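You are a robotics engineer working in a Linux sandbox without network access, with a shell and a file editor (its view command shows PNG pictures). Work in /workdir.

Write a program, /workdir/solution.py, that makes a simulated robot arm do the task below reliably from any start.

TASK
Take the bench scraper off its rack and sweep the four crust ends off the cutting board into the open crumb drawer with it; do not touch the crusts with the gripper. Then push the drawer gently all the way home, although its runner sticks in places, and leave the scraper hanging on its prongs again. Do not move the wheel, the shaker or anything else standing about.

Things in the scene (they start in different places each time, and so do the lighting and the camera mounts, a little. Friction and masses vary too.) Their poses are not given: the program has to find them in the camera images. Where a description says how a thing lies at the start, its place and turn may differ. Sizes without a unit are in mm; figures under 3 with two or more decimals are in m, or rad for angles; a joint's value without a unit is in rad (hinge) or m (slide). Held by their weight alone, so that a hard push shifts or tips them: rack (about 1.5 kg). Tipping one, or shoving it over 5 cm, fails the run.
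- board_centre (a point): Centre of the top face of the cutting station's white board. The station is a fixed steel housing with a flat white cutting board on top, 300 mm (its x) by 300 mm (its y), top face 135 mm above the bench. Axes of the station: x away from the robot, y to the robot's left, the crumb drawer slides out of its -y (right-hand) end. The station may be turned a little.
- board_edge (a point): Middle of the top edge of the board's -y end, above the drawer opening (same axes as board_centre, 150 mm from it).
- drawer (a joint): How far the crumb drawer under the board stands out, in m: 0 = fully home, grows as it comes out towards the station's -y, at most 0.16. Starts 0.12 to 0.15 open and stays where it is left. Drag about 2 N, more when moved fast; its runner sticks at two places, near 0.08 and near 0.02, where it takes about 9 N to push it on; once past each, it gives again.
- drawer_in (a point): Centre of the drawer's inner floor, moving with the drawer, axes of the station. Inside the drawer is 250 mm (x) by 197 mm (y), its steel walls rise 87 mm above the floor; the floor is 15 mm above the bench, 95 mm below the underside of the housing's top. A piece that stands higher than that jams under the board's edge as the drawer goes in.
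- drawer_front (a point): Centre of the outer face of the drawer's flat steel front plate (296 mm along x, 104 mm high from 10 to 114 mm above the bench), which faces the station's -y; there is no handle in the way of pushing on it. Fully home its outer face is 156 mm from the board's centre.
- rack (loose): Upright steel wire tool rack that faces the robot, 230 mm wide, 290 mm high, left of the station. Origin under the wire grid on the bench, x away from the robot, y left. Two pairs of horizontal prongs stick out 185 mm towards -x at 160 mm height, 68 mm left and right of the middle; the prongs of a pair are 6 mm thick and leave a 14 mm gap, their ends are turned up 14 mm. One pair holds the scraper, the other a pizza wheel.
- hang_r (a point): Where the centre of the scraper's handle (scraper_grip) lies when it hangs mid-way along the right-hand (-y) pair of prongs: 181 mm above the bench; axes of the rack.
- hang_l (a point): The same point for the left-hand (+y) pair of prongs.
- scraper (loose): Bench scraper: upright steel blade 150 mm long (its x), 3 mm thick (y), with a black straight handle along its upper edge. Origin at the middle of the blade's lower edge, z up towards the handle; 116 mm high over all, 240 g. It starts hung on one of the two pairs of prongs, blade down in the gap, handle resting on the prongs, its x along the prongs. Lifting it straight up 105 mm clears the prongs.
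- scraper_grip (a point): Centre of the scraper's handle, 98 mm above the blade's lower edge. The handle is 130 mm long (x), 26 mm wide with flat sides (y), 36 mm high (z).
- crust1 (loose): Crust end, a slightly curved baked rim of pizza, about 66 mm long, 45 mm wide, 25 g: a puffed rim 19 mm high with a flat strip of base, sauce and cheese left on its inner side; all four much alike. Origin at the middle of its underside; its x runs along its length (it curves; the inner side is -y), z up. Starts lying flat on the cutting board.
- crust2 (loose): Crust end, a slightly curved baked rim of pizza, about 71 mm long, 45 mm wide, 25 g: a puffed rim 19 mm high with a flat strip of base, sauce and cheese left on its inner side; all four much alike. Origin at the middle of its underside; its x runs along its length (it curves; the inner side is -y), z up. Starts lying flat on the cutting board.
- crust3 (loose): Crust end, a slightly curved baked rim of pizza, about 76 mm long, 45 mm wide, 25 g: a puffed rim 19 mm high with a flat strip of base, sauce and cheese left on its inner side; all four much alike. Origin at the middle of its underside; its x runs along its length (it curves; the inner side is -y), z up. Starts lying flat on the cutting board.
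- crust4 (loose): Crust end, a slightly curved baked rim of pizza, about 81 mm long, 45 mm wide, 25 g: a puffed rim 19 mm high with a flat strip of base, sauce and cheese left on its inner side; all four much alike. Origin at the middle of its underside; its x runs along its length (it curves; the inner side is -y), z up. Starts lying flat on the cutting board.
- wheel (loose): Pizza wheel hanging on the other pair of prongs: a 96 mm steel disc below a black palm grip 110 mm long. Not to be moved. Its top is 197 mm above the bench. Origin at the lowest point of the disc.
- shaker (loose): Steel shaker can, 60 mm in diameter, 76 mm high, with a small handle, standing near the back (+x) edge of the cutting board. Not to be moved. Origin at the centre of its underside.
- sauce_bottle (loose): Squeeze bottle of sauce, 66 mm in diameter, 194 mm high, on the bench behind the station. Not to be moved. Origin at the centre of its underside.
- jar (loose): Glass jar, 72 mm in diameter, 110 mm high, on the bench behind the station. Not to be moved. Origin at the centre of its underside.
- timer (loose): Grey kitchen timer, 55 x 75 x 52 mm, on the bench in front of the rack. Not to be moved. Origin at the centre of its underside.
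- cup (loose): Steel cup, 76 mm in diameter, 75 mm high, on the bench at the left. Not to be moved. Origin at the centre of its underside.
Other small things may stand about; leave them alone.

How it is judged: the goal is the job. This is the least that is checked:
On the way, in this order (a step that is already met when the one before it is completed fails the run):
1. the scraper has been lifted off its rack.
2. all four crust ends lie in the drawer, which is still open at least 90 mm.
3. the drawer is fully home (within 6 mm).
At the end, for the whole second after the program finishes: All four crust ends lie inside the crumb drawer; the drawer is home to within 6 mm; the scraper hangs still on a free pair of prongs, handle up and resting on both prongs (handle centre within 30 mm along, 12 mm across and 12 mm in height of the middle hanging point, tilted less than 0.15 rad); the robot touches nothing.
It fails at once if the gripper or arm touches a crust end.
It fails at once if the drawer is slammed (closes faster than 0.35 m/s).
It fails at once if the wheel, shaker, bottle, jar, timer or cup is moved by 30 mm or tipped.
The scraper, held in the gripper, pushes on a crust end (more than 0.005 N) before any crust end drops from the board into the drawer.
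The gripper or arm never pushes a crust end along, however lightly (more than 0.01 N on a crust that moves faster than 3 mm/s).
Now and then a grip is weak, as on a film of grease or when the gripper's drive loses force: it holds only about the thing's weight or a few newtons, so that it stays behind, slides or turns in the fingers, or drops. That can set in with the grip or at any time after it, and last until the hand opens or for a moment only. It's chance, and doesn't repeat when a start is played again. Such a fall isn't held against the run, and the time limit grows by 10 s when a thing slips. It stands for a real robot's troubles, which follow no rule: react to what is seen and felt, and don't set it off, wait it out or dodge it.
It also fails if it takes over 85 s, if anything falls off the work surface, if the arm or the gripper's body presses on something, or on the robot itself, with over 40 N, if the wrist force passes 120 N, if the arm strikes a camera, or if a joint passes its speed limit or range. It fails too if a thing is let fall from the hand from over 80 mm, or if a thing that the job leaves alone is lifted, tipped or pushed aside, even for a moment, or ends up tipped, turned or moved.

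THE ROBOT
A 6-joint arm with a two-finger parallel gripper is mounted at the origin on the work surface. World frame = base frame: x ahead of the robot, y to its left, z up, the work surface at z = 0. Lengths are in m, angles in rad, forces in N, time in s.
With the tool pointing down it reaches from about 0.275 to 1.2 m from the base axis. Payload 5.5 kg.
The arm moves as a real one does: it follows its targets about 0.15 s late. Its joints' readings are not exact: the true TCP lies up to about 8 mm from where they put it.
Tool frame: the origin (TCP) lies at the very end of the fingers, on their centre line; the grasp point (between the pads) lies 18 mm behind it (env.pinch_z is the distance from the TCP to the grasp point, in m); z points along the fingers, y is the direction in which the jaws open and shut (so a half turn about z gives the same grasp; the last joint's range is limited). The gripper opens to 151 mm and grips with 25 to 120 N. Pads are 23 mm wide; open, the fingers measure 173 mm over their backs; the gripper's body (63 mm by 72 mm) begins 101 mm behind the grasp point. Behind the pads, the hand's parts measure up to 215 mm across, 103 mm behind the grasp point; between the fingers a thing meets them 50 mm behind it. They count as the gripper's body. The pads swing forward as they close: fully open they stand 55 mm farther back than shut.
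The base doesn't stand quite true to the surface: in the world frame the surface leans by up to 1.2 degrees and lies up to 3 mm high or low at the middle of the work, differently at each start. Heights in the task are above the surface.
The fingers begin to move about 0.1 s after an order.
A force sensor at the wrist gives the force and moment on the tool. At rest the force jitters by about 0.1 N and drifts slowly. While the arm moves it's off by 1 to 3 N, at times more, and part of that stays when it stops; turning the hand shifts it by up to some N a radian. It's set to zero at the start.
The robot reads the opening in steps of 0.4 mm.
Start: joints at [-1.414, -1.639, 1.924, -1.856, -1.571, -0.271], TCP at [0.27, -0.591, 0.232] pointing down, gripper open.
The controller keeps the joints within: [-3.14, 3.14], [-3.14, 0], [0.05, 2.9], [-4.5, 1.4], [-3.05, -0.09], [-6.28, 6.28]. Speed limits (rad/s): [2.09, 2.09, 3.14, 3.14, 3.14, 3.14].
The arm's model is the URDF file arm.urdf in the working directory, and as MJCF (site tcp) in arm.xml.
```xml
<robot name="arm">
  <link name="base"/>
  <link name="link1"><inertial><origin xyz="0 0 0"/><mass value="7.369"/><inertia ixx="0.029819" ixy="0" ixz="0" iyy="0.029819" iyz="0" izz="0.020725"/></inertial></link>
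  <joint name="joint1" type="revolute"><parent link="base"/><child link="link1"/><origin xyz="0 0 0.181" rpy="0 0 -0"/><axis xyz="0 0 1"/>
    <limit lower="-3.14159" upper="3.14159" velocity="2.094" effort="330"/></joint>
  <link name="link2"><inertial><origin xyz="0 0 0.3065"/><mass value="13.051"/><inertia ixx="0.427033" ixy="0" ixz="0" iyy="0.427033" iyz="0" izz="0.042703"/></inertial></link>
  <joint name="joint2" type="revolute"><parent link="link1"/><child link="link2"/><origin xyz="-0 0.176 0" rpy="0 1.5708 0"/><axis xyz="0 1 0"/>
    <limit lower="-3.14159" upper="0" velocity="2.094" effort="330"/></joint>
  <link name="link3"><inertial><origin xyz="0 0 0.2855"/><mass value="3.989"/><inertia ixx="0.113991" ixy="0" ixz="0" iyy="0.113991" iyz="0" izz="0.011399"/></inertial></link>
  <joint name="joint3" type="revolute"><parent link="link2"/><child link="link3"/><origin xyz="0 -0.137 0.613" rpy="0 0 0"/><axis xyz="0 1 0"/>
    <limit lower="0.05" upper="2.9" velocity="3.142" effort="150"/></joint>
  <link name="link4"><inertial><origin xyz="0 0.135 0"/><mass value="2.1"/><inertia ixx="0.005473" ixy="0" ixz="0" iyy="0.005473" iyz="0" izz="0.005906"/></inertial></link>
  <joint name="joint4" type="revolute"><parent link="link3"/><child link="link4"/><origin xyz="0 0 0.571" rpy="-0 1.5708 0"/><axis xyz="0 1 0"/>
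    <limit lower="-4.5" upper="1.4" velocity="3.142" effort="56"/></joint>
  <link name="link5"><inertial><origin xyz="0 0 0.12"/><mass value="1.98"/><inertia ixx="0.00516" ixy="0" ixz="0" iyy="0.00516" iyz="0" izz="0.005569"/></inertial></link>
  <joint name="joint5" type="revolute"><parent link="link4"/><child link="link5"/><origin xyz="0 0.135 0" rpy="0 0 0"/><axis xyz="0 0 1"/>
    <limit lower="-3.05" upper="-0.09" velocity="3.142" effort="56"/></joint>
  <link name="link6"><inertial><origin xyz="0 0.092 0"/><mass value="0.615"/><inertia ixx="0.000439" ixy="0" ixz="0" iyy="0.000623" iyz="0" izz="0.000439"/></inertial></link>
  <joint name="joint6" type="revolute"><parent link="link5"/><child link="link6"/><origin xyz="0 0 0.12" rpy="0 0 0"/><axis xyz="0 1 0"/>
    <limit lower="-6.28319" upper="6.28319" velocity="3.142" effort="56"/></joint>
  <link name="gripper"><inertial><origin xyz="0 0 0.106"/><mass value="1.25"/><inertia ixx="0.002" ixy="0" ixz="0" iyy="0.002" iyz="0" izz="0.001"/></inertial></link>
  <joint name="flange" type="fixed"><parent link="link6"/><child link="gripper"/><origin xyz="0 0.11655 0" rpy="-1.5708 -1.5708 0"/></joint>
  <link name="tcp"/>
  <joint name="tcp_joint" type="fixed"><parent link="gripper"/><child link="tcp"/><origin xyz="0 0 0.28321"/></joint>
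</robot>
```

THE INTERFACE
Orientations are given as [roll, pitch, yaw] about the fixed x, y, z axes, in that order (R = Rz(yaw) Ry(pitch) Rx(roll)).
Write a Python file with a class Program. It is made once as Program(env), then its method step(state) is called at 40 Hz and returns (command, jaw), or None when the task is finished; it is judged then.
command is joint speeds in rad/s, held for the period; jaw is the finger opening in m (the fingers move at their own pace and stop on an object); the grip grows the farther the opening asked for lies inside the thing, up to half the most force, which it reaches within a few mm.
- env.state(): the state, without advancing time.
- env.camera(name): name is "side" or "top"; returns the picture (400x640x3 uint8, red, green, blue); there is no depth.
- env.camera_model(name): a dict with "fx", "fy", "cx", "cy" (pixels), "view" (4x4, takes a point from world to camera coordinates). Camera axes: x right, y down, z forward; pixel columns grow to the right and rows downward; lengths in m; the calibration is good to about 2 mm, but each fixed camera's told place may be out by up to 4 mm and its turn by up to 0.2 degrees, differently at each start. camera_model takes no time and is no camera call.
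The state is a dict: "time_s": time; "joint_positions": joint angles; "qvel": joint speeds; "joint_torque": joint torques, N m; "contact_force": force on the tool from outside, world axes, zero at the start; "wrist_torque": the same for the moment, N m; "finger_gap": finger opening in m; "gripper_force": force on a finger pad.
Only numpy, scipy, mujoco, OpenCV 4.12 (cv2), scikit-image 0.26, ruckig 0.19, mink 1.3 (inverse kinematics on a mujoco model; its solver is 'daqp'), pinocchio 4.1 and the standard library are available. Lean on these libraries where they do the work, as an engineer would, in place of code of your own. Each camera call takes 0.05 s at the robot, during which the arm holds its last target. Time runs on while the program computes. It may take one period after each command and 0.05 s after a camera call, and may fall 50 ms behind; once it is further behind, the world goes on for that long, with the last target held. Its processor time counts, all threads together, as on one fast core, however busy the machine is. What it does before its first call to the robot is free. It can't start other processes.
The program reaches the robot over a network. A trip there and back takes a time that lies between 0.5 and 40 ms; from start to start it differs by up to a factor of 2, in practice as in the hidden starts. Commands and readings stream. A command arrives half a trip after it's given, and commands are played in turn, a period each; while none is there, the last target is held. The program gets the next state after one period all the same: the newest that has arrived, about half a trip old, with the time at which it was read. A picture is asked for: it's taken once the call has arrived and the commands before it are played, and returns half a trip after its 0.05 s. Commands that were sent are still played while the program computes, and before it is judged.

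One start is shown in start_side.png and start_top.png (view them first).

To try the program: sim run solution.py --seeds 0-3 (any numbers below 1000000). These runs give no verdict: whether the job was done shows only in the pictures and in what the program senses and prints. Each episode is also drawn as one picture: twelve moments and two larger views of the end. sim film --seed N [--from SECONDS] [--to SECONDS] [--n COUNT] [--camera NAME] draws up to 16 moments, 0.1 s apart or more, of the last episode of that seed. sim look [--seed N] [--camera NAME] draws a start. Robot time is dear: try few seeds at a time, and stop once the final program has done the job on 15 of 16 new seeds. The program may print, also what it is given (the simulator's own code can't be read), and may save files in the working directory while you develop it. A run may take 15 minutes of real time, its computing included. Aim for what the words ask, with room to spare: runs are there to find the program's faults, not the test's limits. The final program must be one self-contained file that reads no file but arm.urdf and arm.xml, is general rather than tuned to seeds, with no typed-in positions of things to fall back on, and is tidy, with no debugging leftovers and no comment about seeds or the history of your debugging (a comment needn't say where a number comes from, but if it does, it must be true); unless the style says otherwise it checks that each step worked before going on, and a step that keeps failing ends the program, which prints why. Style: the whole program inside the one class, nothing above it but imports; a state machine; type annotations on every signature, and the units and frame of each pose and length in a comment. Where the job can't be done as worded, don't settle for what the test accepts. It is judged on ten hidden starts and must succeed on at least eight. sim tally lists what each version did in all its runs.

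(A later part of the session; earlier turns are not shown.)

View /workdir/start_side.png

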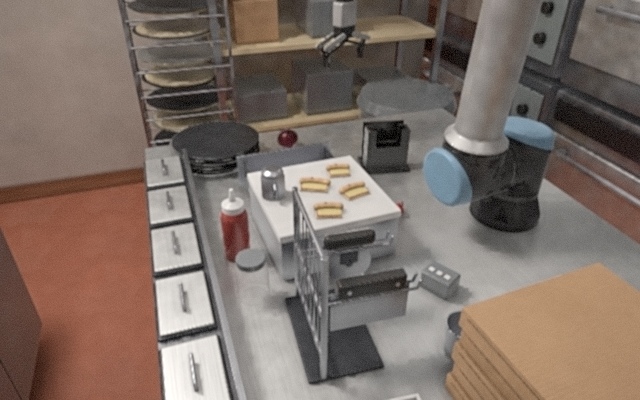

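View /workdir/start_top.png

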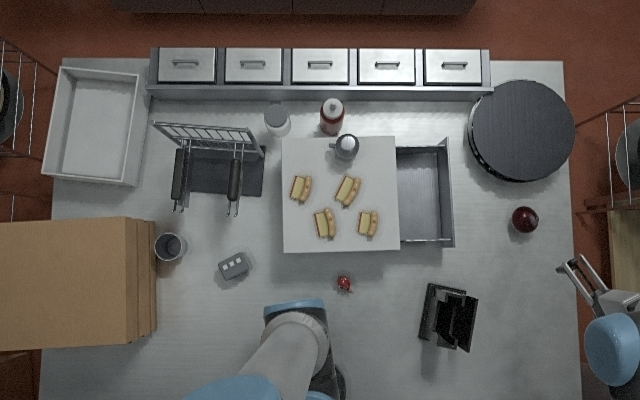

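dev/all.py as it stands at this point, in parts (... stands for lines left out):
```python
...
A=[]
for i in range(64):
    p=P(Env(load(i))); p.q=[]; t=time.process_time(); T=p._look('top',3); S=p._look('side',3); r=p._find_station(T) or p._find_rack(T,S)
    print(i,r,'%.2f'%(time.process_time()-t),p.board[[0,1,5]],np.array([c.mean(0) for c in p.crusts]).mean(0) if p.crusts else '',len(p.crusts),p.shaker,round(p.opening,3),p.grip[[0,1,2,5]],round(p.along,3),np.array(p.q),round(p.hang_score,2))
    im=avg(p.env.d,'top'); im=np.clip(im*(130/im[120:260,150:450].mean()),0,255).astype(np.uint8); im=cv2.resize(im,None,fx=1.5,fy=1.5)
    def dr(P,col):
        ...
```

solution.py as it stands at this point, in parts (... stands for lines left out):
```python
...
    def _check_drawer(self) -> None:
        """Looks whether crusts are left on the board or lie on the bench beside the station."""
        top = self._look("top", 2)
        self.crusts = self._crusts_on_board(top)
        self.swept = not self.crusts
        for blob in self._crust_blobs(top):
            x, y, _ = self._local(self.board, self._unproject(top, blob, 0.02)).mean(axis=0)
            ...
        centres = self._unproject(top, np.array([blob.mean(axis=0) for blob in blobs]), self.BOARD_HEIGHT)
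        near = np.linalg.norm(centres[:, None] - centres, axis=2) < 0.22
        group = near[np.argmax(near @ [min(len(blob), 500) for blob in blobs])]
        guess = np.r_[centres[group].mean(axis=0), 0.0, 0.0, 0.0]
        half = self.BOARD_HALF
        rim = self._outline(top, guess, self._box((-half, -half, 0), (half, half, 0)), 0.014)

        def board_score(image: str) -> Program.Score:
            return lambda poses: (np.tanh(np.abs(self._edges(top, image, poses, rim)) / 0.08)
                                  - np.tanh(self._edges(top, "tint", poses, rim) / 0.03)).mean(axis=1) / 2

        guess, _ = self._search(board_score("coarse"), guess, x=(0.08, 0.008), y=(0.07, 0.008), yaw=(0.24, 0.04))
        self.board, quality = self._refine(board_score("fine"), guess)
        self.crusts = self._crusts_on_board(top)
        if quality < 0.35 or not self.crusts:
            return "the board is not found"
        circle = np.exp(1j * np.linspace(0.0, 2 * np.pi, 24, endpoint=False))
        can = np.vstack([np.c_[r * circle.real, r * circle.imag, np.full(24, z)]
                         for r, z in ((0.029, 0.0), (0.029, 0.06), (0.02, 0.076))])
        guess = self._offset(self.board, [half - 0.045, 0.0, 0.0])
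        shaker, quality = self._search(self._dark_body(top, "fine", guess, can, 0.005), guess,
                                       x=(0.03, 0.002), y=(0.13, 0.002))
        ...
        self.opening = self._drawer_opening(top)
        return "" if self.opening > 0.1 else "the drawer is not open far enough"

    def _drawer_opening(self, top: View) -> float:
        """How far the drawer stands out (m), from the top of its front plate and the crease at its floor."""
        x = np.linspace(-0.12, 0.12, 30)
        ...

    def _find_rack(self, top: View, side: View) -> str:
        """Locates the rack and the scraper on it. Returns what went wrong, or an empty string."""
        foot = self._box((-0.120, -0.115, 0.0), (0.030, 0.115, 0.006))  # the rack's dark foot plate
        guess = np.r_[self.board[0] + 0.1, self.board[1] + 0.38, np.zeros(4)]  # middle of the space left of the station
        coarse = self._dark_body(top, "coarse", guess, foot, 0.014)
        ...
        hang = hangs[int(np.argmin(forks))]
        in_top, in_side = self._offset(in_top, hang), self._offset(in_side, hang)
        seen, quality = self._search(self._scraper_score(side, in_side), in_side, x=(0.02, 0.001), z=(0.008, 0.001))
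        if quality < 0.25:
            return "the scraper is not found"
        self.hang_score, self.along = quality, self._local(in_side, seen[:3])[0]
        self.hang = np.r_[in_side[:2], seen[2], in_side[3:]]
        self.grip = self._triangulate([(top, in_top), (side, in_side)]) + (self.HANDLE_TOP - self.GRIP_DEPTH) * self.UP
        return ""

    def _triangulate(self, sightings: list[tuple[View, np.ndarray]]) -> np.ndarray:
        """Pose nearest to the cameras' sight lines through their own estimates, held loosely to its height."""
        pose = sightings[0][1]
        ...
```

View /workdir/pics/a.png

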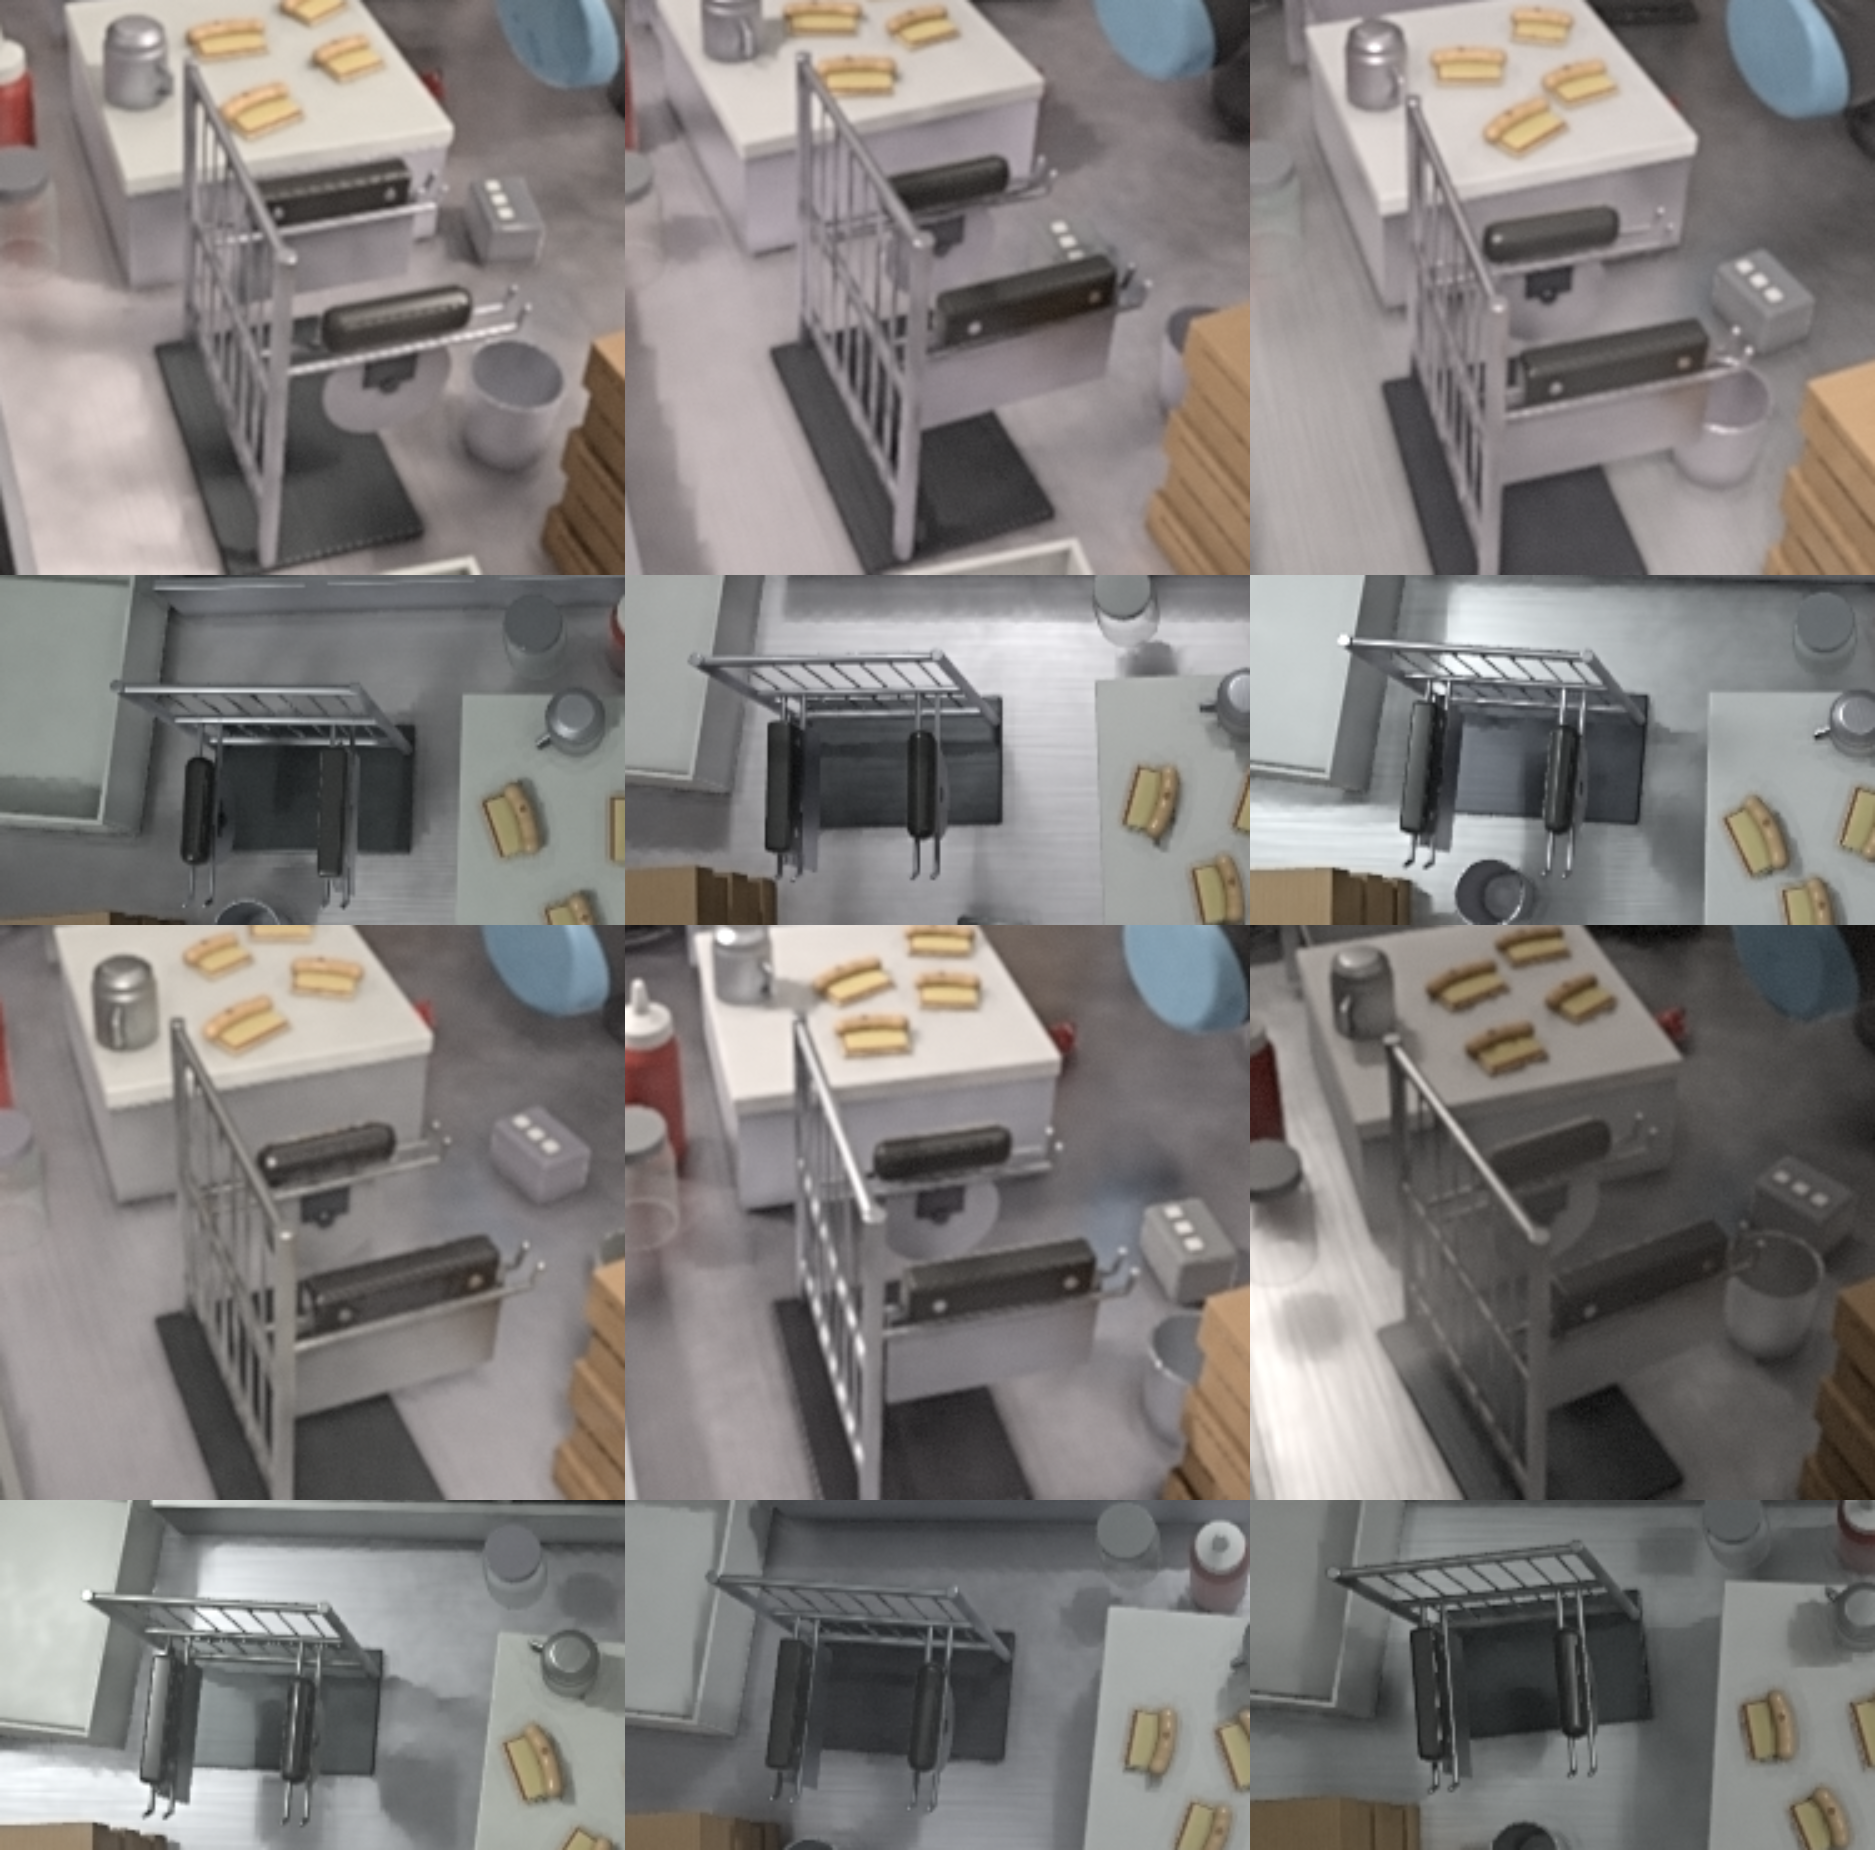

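```bash
cd /workdir; python - <<'E'
s=open('solution.py').read()
def between(a,b,new):
    global s
    i=s.index(a); j=s.index(b,i) if b else len(s); s=s[:i]+new+s[j:]
def rep(a,b,n=1):
    global s
    assert s.count(a)==n,(a,s.count(a)); s=s.replace(a,b)
between("        guess = np.r_[centres[group]","        self.crusts = self._crusts_on_board(top)\n        if quality",'''        guess = np.r_[centres[group].mean(axis=0), 0.0, 0.0, 0.0]
        guess, _ = self._search(self._board_score(top, "coarse", centres[group]), guess,
                                x=(0.09, 0.006), y=(0.09, 0.006), yaw=(0.24, 0.04))
        self.board, quality = self._refine(self._board_score(top, "fine", centres[group]), guess)
''')
rep("[half - 0.045, 0.0, 0.0]","[self.BOARD_HALF - 0.045, 0.0, 0.0]")
rep("    def _drawer_opening(",'''    def _board_score(self, top: View, image: str, crusts: np.ndarray) -> Score:
        """Score for board poses that hold the crusts (world points): four straight edges, yellower inside."""
        corners = self.BOARD_HALF * np.array([[1, 1, 0], [1, -1, 0], [-1, -1, 0], [-1, 1, 0], [1, 1, 0]])
        rim = np.vstack([np.linspace(a, b, 23)[1:-1] for a, b in zip(corners[:-1], corners[1:])])

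        def score(poses: np.ndarray) -> np.ndarray:
            # An edge may be lighter or darker than the bench, but stays so over a third of a side.
            contrast = np.tanh(self._edges(top, image, poses, rim) / 0.06).reshape(len(poses), 12, -1)
            tint = -np.tanh(self._edges(top, "tint", poses, rim) / 0.03).mean(axis=1)
            on_board = (crusts - poses[:, None, :3]) @ Rotation.from_euler("xyz", poses[:, 3:]).as_matrix()
            holds_crusts = np.abs(on_board).max(axis=(1, 2)) < self.BOARD_HALF - 0.015
            return holds_crusts * (0.75 * np.abs(contrast.mean(axis=2)).mean(axis=1) + 0.25 * tint)

        return score

    def _drawer_opening(''')
between("        foot = self._box((-0.120","        if quality < 0.25:\n            return \"the scraper is not",'''        guess = np.r_[self.board[0] + 0.12, self.board[1] + 0.38, np.zeros(4)]  # the space left of the station
        from_top, from_side = self._rack_score(top, "coarse", guess), self._rack_score(side, "coarse", guess)

        def from_both(poses: np.ndarray) -> np.ndarray:
            return from_top(poses) + from_side(poses)

        guess, _ = self._search(from_both, guess, x=(0.1, 0.008), y=(0.13, 0.008), yaw=(0.25, 0.05))
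        guess, _ = self._search(from_both, guess, x=(0.012, 0.003), y=(0.012, 0.003), yaw=(0.06, 0.02))
        in_top, top_quality = self._refine(self._rack_score(top, "fine", guess), guess)
        in_side, side_quality = self._refine(self._rack_score(side, "fine", guess), guess)
        if min(top_quality, side_quality) < 0.2:
            return "the rack is not found"
        in_top[5] = in_side[5] = (in_top[5] + in_side[5]) / 2

        # The wheel is told from the scraper by the black fork below its grip.
        fork = self._box((-0.019, -0.004, -0.062), (0.019, 0.004, -0.036))
        fits = []  # per pair of prongs: scraper's lead over the wheel, scraper's score, its pose, the hanging point
        for sign in (-1, 1):
            hang = [self.HANG_X, sign * self.HANG_Y, self.HANG_Z]
            guess = self._offset(in_side, hang)
            _, wheel = self._search(self._dark_body(side, "fine", guess, fork, 0.003), guess,
                                    x=(0.014, 0.002), z=(0.008, 0.002))
            seen, quality = self._search(self._scraper_score(side, guess), guess, x=(0.02, 0.001), z=(0.008, 0.001))
            fits.append((quality - wheel, quality, seen, hang))
        if abs(fits[0][0] - fits[1][0]) < 0.15:
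            return "the scraper cannot be told from the wheel"
        _, quality, seen, hang = fits[int(fits[1][0] > fits[0][0])]
        in_top, in_side = self._offset(in_top, hang), self._offset(in_side, hang)
        self.q += [abs(fits[0][0] - fits[1][0]), *(in_top-in_side)[:2]]
''')
rep("    def _triangulate(",'''    def _rack_score(self, view: View, image: str, pose: np.ndarray) -> Score:
        """Score for poses of the rack near `pose`: its dark foot plate and the two dark handles on it."""
        foot = self._outline(view, pose, self._box((-0.120, -0.115, 0.0), (0.030, 0.115, 0.006)), 0.012)
        from_left = np.linalg.inv(view["view"])[1, 3] > pose[1]
        in_sight = from_left | (foot[:, 1] < 0.07)  # from the right, the left-hand tool hides the plate's left end
        handle = self._box((-0.057, -0.011, -0.015), (0.057, 0.011, 0.015))
        handles = [self._dark_body(view, image, pose, handle + [self.HANG_X, y, self.HANG_Z], 0.012)
                   for y in (-self.HANG_Y, self.HANG_Y)]

        def score(poses: np.ndarray) -> np.ndarray:
            plate = np.tanh(self._edges(view, image, poses, foot)[:, in_sight] / 0.25).mean(axis=1)
            return 0.6 * plate + 0.2 * (handles[0](poses) + handles[1](poses))

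        return score

    def _triangulate(''')
open('solution.py','w').write(s)
E
cd dev; sed -i "s/np.array(\[c.mean(0) for c in p.crusts\]).mean(0) if p.crusts else '',//; s/A\[16:40\]/A[16:40]/" all.py; python all.py
```

View /workdir/pics/a.png

View /workdir/pics/b.png

```text
0  0.91 [ 0.54  -0.117 -0.096] 4 [0.113 0.01 ] 0.125 [0.572 0.359 0.173 0.056] 0.004 [0.734 0.782 0.6   0.858 0.008 0.008] 0.73
1  0.98 [ 0.521 -0.104  0.1  ] 4 [0.115 0.086] 0.122 [ 0.555  0.156  0.17  -0.036] 0.005 [0.801 0.74  0.588 0.935 0.001 0.004] 0.65
2  0.92 [ 0.507 -0.145 -0.08 ] 4 [0.115 0.022] 0.129 [ 0.565  0.334  0.168 -0.11 ] -0.002 [ 0.878  0.703  0.606  1.133  0.002 -0.   ] 0.82
3  0.96 [ 0.517 -0.117  0.012] 4 [0.109 0.054] 0.139 [ 0.568  0.348  0.169 -0.094] -0.003 [0.862 0.757 0.563 1.206 0.006 0.   ] 0.78
4  0.98 [ 0.521 -0.079 -0.044] 4 [0.111 0.074] 0.14 [ 0.548  0.335  0.17  -0.092] -0.001 [ 0.835  0.728  0.612  1.174 -0.002  0.006] 0.84
5  1.10 [ 0.548 -0.113 -0.084] 4 [0.117 0.034] 0.125 [ 0.571  0.189  0.168 -0.076] 0.003 [ 0.827  0.718  0.549  0.985 -0.004  0.001] 0.61
6  1.10 [ 0.544 -0.092 -0.044] 4 [0.111 0.016] 0.118 [0.581 0.194 0.17  0.072] 0.002 [0.701 0.817 0.614 0.84  0.001 0.006] 0.56
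7  0.96 [ 0.542 -0.1   -0.024] 4 [0.113 0.096] 0.123 [ 0.588  0.365  0.167 -0.036] 0.001 [ 0.762  0.743  0.47   1.367  0.001 -0.003] 0.78
8  0.89 [ 0.542 -0.105  0.068] 4 [0.113 0.016] 0.123 [ 0.597  0.292  0.17  -0.032] -0.002 [0.695 0.808 0.542 1.068 0.005 0.004] 0.65
9  0.71 [ 0.549 -0.085  0.056] 4 [ 0.109 -0.02 ] 0.14 [0.571 0.387 0.165 0.09 ] 0.001 [ 0.761  0.753  0.511  0.661  0.002 -0.009] 0.64
10  0.72 [ 0.561 -0.114 -0.068] 4 [ 0.111 -0.012] 0.14 [0.591 0.183 0.168 0.074] 0.004 [ 0.845  0.698  0.543  0.734  0.007 -0.005] 0.45
11  0.83 [ 0.496 -0.139 -0.096] 4 [ 0.111 -0.01 ] 0.14 [ 0.534  0.198  0.166 -0.096] 0.003 [ 0.808  0.752  0.557  1.02  -0.01   0.   ] 0.71
12  0.63 [ 0.507 -0.057 -0.08 ] 4 [0.109 0.018] 0.16 [ 0.541  0.151  0.168 -0.106] 0.002 [ 0.485  0.719  0.569  1.331 -0.002  0.002] 0.84
13  0.63 [ 0.541 -0.115 -0.04 ] 4 [ 0.113 -0.026] 0.136 [ 0.547  0.196  0.171 -0.116] 0.006 [0.75  0.622 0.67  1.06  0.004 0.005] 0.74
14  0.55 [ 0.516 -0.091 -0.1  ] 4 [ 0.113 -0.008] 0.14 [ 0.547  0.168  0.169 -0.056] 0.002 [ 0.627  0.639  0.626  1.177  0.004 -0.   ] 0.68
15  0.61 [ 0.55  -0.088  0.064] 4 [0.113 0.07 ] 0.142 [0.585 0.227 0.169 0.012] 0.003 [ 0.778  0.724  0.411  0.802 -0.002  0.005] 0.56
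16  1.01 [ 0.518 -0.077  0.02 ] 4 [0.113 0.03 ] 0.12 [ 0.545  0.399  0.168 -0.04 ] -0.003 [ 0.615  0.8    0.43   1.201 -0.    -0.   ] 0.81
17  0.90 [ 0.511 -0.124  0.028] 4 [0.117 0.044] 0.133 [0.546 0.31  0.167 0.068] 0.002 [ 0.725  0.718  0.649  0.7    0.002 -0.004] 0.79
18  0.90 [ 0.545 -0.117  0.016] 4 [0.125 0.01 ] 0.142 [ 0.575  0.182  0.168 -0.002] 0.006 [ 0.722  0.745  0.507  0.497 -0.001 -0.   ] 0.56
19  0.99 [ 0.519 -0.111 -0.052] 4 [0.113 0.022] 0.143 [ 0.542  0.227  0.171 -0.02 ] 0.001 [ 0.815  0.687  0.587  0.966 -0.001  0.008] 0.65
20  0.92 [ 0.542 -0.105 -0.068] 4 [0.113 0.066] 0.136 [ 0.582  0.332  0.165 -0.044] -0.005 [ 0.763  0.806  0.518  1.233 -0.002 -0.007] 0.78
21  0.89 [ 0.528 -0.055 -0.06 ] 4 [0.113 0.06 ] 0.13 [ 0.543  0.261  0.169 -0.11 ] 0.002 [0.759 0.754 0.509 1.198 0.001 0.002] 0.79
22  0.95 [ 0.505 -0.062 -0.032] 4 [ 0.113 -0.004] 0.132 [0.546 0.217 0.17  0.072] 0.001 [0.627 0.755 0.502 0.747 0.004 0.003] 0.61
23  0.92 [ 0.529 -0.123 -0.004] 4 [0.113 0.06 ] 0.123 [ 0.573  0.185  0.166 -0.066] 0.006 [ 0.755  0.78   0.593  1.116 -0.004 -0.002] 0.71
24  0.90 [ 0.544 -0.088 -0.052] 4 [0.115 0.05 ] 0.126 [ 0.563  0.178  0.169 -0.066] 0.004 [0.687 0.776 0.67  1.189 0.003 0.001] 0.75
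25  0.98 [ 0.511 -0.129  0.008] 4 [0.115 0.054] 0.115 [0.54  0.299 0.168 0.114] -0.003 [ 0.749  0.759  0.55   0.91  -0.004  0.002] 0.83
26  0.93 [ 0.501 -0.135  0.004] 4 [0.107 0.038] 0.132 [ 0.519  0.298  0.165 -0.014] 0.003 [ 0.772  0.818  0.522  1.225 -0.004 -0.007] 0.72
27  0.91 [ 0.538 -0.087 -0.08 ] 4 [0.111 0.058] 0.143 [0.566 0.354 0.168 0.054] -0.001 [ 0.717  0.81   0.594  1.192 -0.001  0.   ] 0.7
28  0.91 [ 0.524 -0.09   0.028] 4 [0.115 0.096] 0.121 [0.563 0.25  0.169 0.014] -0.001 [0.809 0.717 0.39  0.661 0.    0.001] 0.5
29  0.92 [ 0.519 -0.097  0.06 ] 4 [0.111 0.02 ] 0.132 [0.549 0.334 0.168 0.02 ] -0.001 [ 0.863  0.507  0.545  0.859  0.003 -0.003] 0.71
30  0.90 [ 0.513 -0.14   0.076] 4 [ 0.111 -0.026] 0.122 [ 0.552  0.201  0.168 -0.118] 0.0 [ 0.769  0.657  0.546  0.855 -0.004  0.002] 0.57
31  0.95 [ 0.545 -0.105 -0.028] 4 [0.113 0.074] 0.137 [ 0.57   0.213  0.172 -0.108] -0.002 [0.715 0.742 0.572 1.14  0.002 0.01 ] 0.72
32  0.94 [ 0.518 -0.128  0.076] 4 [ 0.115 -0.002] 0.118 [0.542 0.319 0.164 0.018] 0.003 [ 0.717  0.787  0.545  1.053 -0.008 -0.005] 0.66
33  0.91 [ 0.562 -0.103  0.032] 4 [0.109 0.074] 0.147 [0.578 0.333 0.172 0.044] 0.002 [0.661 0.812 0.581 1.148 0.    0.01 ] 0.77
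34  0.86 [ 0.541 -0.035  0.02 ] 4 [0.115 0.018] 0.147 [ 0.568  0.276  0.169 -0.016] -0.001 [0.794 0.663 0.447 0.706 0.002 0.003] 0.59
35  0.90 [ 0.529 -0.065  0.024] 4 [0.111 0.052] 0.128 [ 0.533  0.223  0.166 -0.098] 0.002 [ 0.868  0.683  0.58   0.963  0.005 -0.008] 0.69
36  0.88 [ 0.531 -0.095  0.092] 4 [0.111 0.022] 0.117 [ 0.55   0.251  0.168 -0.084] 0.004 [ 0.718  0.693  0.428  0.95  -0.002  0.001] 0.73
37  0.69 [ 0.558 -0.134  0.076] 4 [ 0.107 -0.002] 0.118 [0.571 0.334 0.173 0.108] 0.001 [0.594 0.847 0.634 1.102 0.003 0.01 ] 0.86
38  0.65 [ 0.526 -0.135  0.084] 4 [0.115 0.042] 0.144 [0.573 0.127 0.166 0.   ] 0.003 [ 0.655  0.7    0.565  1.033 -0.003 -0.004] 0.68
39  0.97 [ 0.518 -0.088  0.024] 4 [0.109 0.012] 0.143 [ 0.547  0.264  0.164 -0.098] 0.001 [ 0.544  0.594  0.506  0.992 -0.005 -0.008] 0.76
40  1.07 [ 0.507 -0.096 -0.048] 4 [0.107 0.082] 0.136 [0.537 0.33  0.17  0.022] 0.001 [0.701 0.74  0.62  0.738 0.003 0.004] 0.72
41  0.68 [ 0.5   -0.1   -0.088] 4 [ 0.109 -0.028] 0.127 [0.531 0.354 0.171 0.094] 0.001 [0.653 0.671 0.583 0.726 0.008 0.003] 0.66
42  0.73 [ 0.541 -0.079 -0.072] 4 [0.115 0.038] 0.124 [0.572 0.386 0.164 0.038] 0.002 [ 0.762  0.783  0.451  1.115 -0.004 -0.007] 0.63
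43  0.83 [ 0.552 -0.113  0.056] 4 [0.115 0.024] 0.12 [ 0.589  0.297  0.169 -0.108] 0.004 [ 0.694  0.719  0.525  1.337  0.005 -0.001] 0.78
44  0.84 [ 0.521 -0.039 -0.036] 4 [ 0.123 -0.024] 0.141 [0.572 0.245 0.174 0.114] 0.003 [0.722 0.685 0.471 0.833 0.008 0.012] 0.61
45  0.98 [ 0.529 -0.049 -0.06 ] 4 [0.111 0.006] 0.135 [0.559 0.372 0.171 0.118] -0.001 [0.711 0.772 0.365 0.866 0.003 0.006] 0.6
46  0.91 [ 0.527 -0.026 -0.036] 4 [0.113 0.03 ] 0.133 [ 0.552  0.239  0.17  -0.038] 0.001 [0.808 0.707 0.638 0.892 0.001 0.006] 0.71
47  0.94 [ 0.534 -0.12   0.092] 4 [ 0.113 -0.03 ] 0.137 [0.593 0.201 0.168 0.092] -0.001 [ 0.77   0.772  0.416  0.608  0.009 -0.006] 0.54
48  1.00 [ 0.54  -0.114 -0.02 ] 4 [0.113 0.016] 0.122 [ 0.571  0.166  0.17  -0.102] 0.004 [0.719 0.716 0.545 1.024 0.004 0.004] 0.76
49  0.86 [ 0.519 -0.095 -0.04 ] 4 [0.113 0.018] 0.123 [ 0.554  0.321  0.167 -0.05 ] 0.0 [ 0.722  0.829  0.569  1.325 -0.003 -0.001] 0.79
50  0.95 [ 0.518 -0.118 -0.048] 4 [ 0.113 -0.02 ] 0.119 [ 0.551  0.346  0.172 -0.072] -0.003 [0.69  0.781 0.564 1.284 0.005 0.008] 0.76
51  1.00 [ 0.511 -0.135 -0.02 ] 4 [0.111 0.012] 0.14 [ 0.553  0.177  0.172 -0.046] -0.002 [0.852 0.758 0.655 1.067 0.004 0.008] 0.74
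52  0.93 [ 0.519 -0.067 -0.076] 4 [0.115 0.068] 0.136 [ 0.563  0.388  0.168 -0.034] 0.005 [ 0.851  0.471  0.474  1.072  0.012 -0.007] 0.67
53  0.92 [ 0.521 -0.083  0.036] 4 [ 0.107 -0.004] 0.141 [0.544 0.371 0.171 0.03 ] -0.005 [0.734 0.744 0.609 1.044 0.    0.007] 0.75
54  0.98 [ 0.51  -0.127  0.052] 4 [0.115 0.086] 0.136 [ 0.561  0.324  0.169 -0.054] -0.001 [0.799 0.73  0.501 1.346 0.001 0.003] 0.78
55  0.92 [ 0.502 -0.046  0.016] 4 [ 0.111 -0.004] 0.123 [ 0.555  0.376  0.169 -0.036] 0.004 [ 0.826  0.668  0.519  1.172 -0.001  0.003] 0.69
56  0.95 [ 0.531 -0.125 -0.016] 4 [0.113 0.02 ] 0.121 [ 0.589  0.197  0.167 -0.118] 0.002 [ 0.834  0.641  0.496  1.055  0.004 -0.004] 0.73
57  0.94 [ 0.515 -0.136 -0.012] 4 [0.111 0.092] 0.123 [0.549 0.312 0.165 0.038] 0.002 [ 0.824  0.794  0.618  0.495  0.    -0.007] 0.73
58  0.79 [ 0.514 -0.089 -0.016] 4 [0.111 0.02 ] 0.129 [ 0.55   0.227  0.171 -0.012] 0.003 [0.882 0.625 0.649 0.879 0.001 0.008] 0.63
59  0.91 [ 0.539 -0.058 -0.076] 4 [ 0.111 -0.01 ] 0.142 [0.593 0.202 0.171 0.008] 0.002 [0.702 0.801 0.558 0.937 0.003 0.007] 0.67
60  0.93 [ 0.515 -0.034  0.064] 4 [0.113 0.09 ] 0.141 [0.548 0.356 0.171 0.058] 0.003 [ 0.772  0.774  0.599  0.833 -0.006  0.01 ] 0.76
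61  0.71 [ 0.5   -0.138  0.036] 4 [0.113 0.064] 0.14 [ 0.532  0.148  0.165 -0.09 ] 0.002 [ 0.709  0.709  0.636  0.985 -0.002 -0.008] 0.72
62  0.82 [ 0.525 -0.068 -0.076] 4 [ 0.115 -0.022] 0.143 [ 0.567  0.379  0.168 -0.076] 0.003 [ 0.825  0.692  0.437  1.322  0.003 -0.001] 0.73
63  0.77 [ 0.534 -0.131  0.052] 4 [ 0.111 -0.004] 0.127 [0.59  0.158 0.171 0.098] 0.002 [0.821 0.8   0.596 0.984 0.008 0.004] 0.66
```

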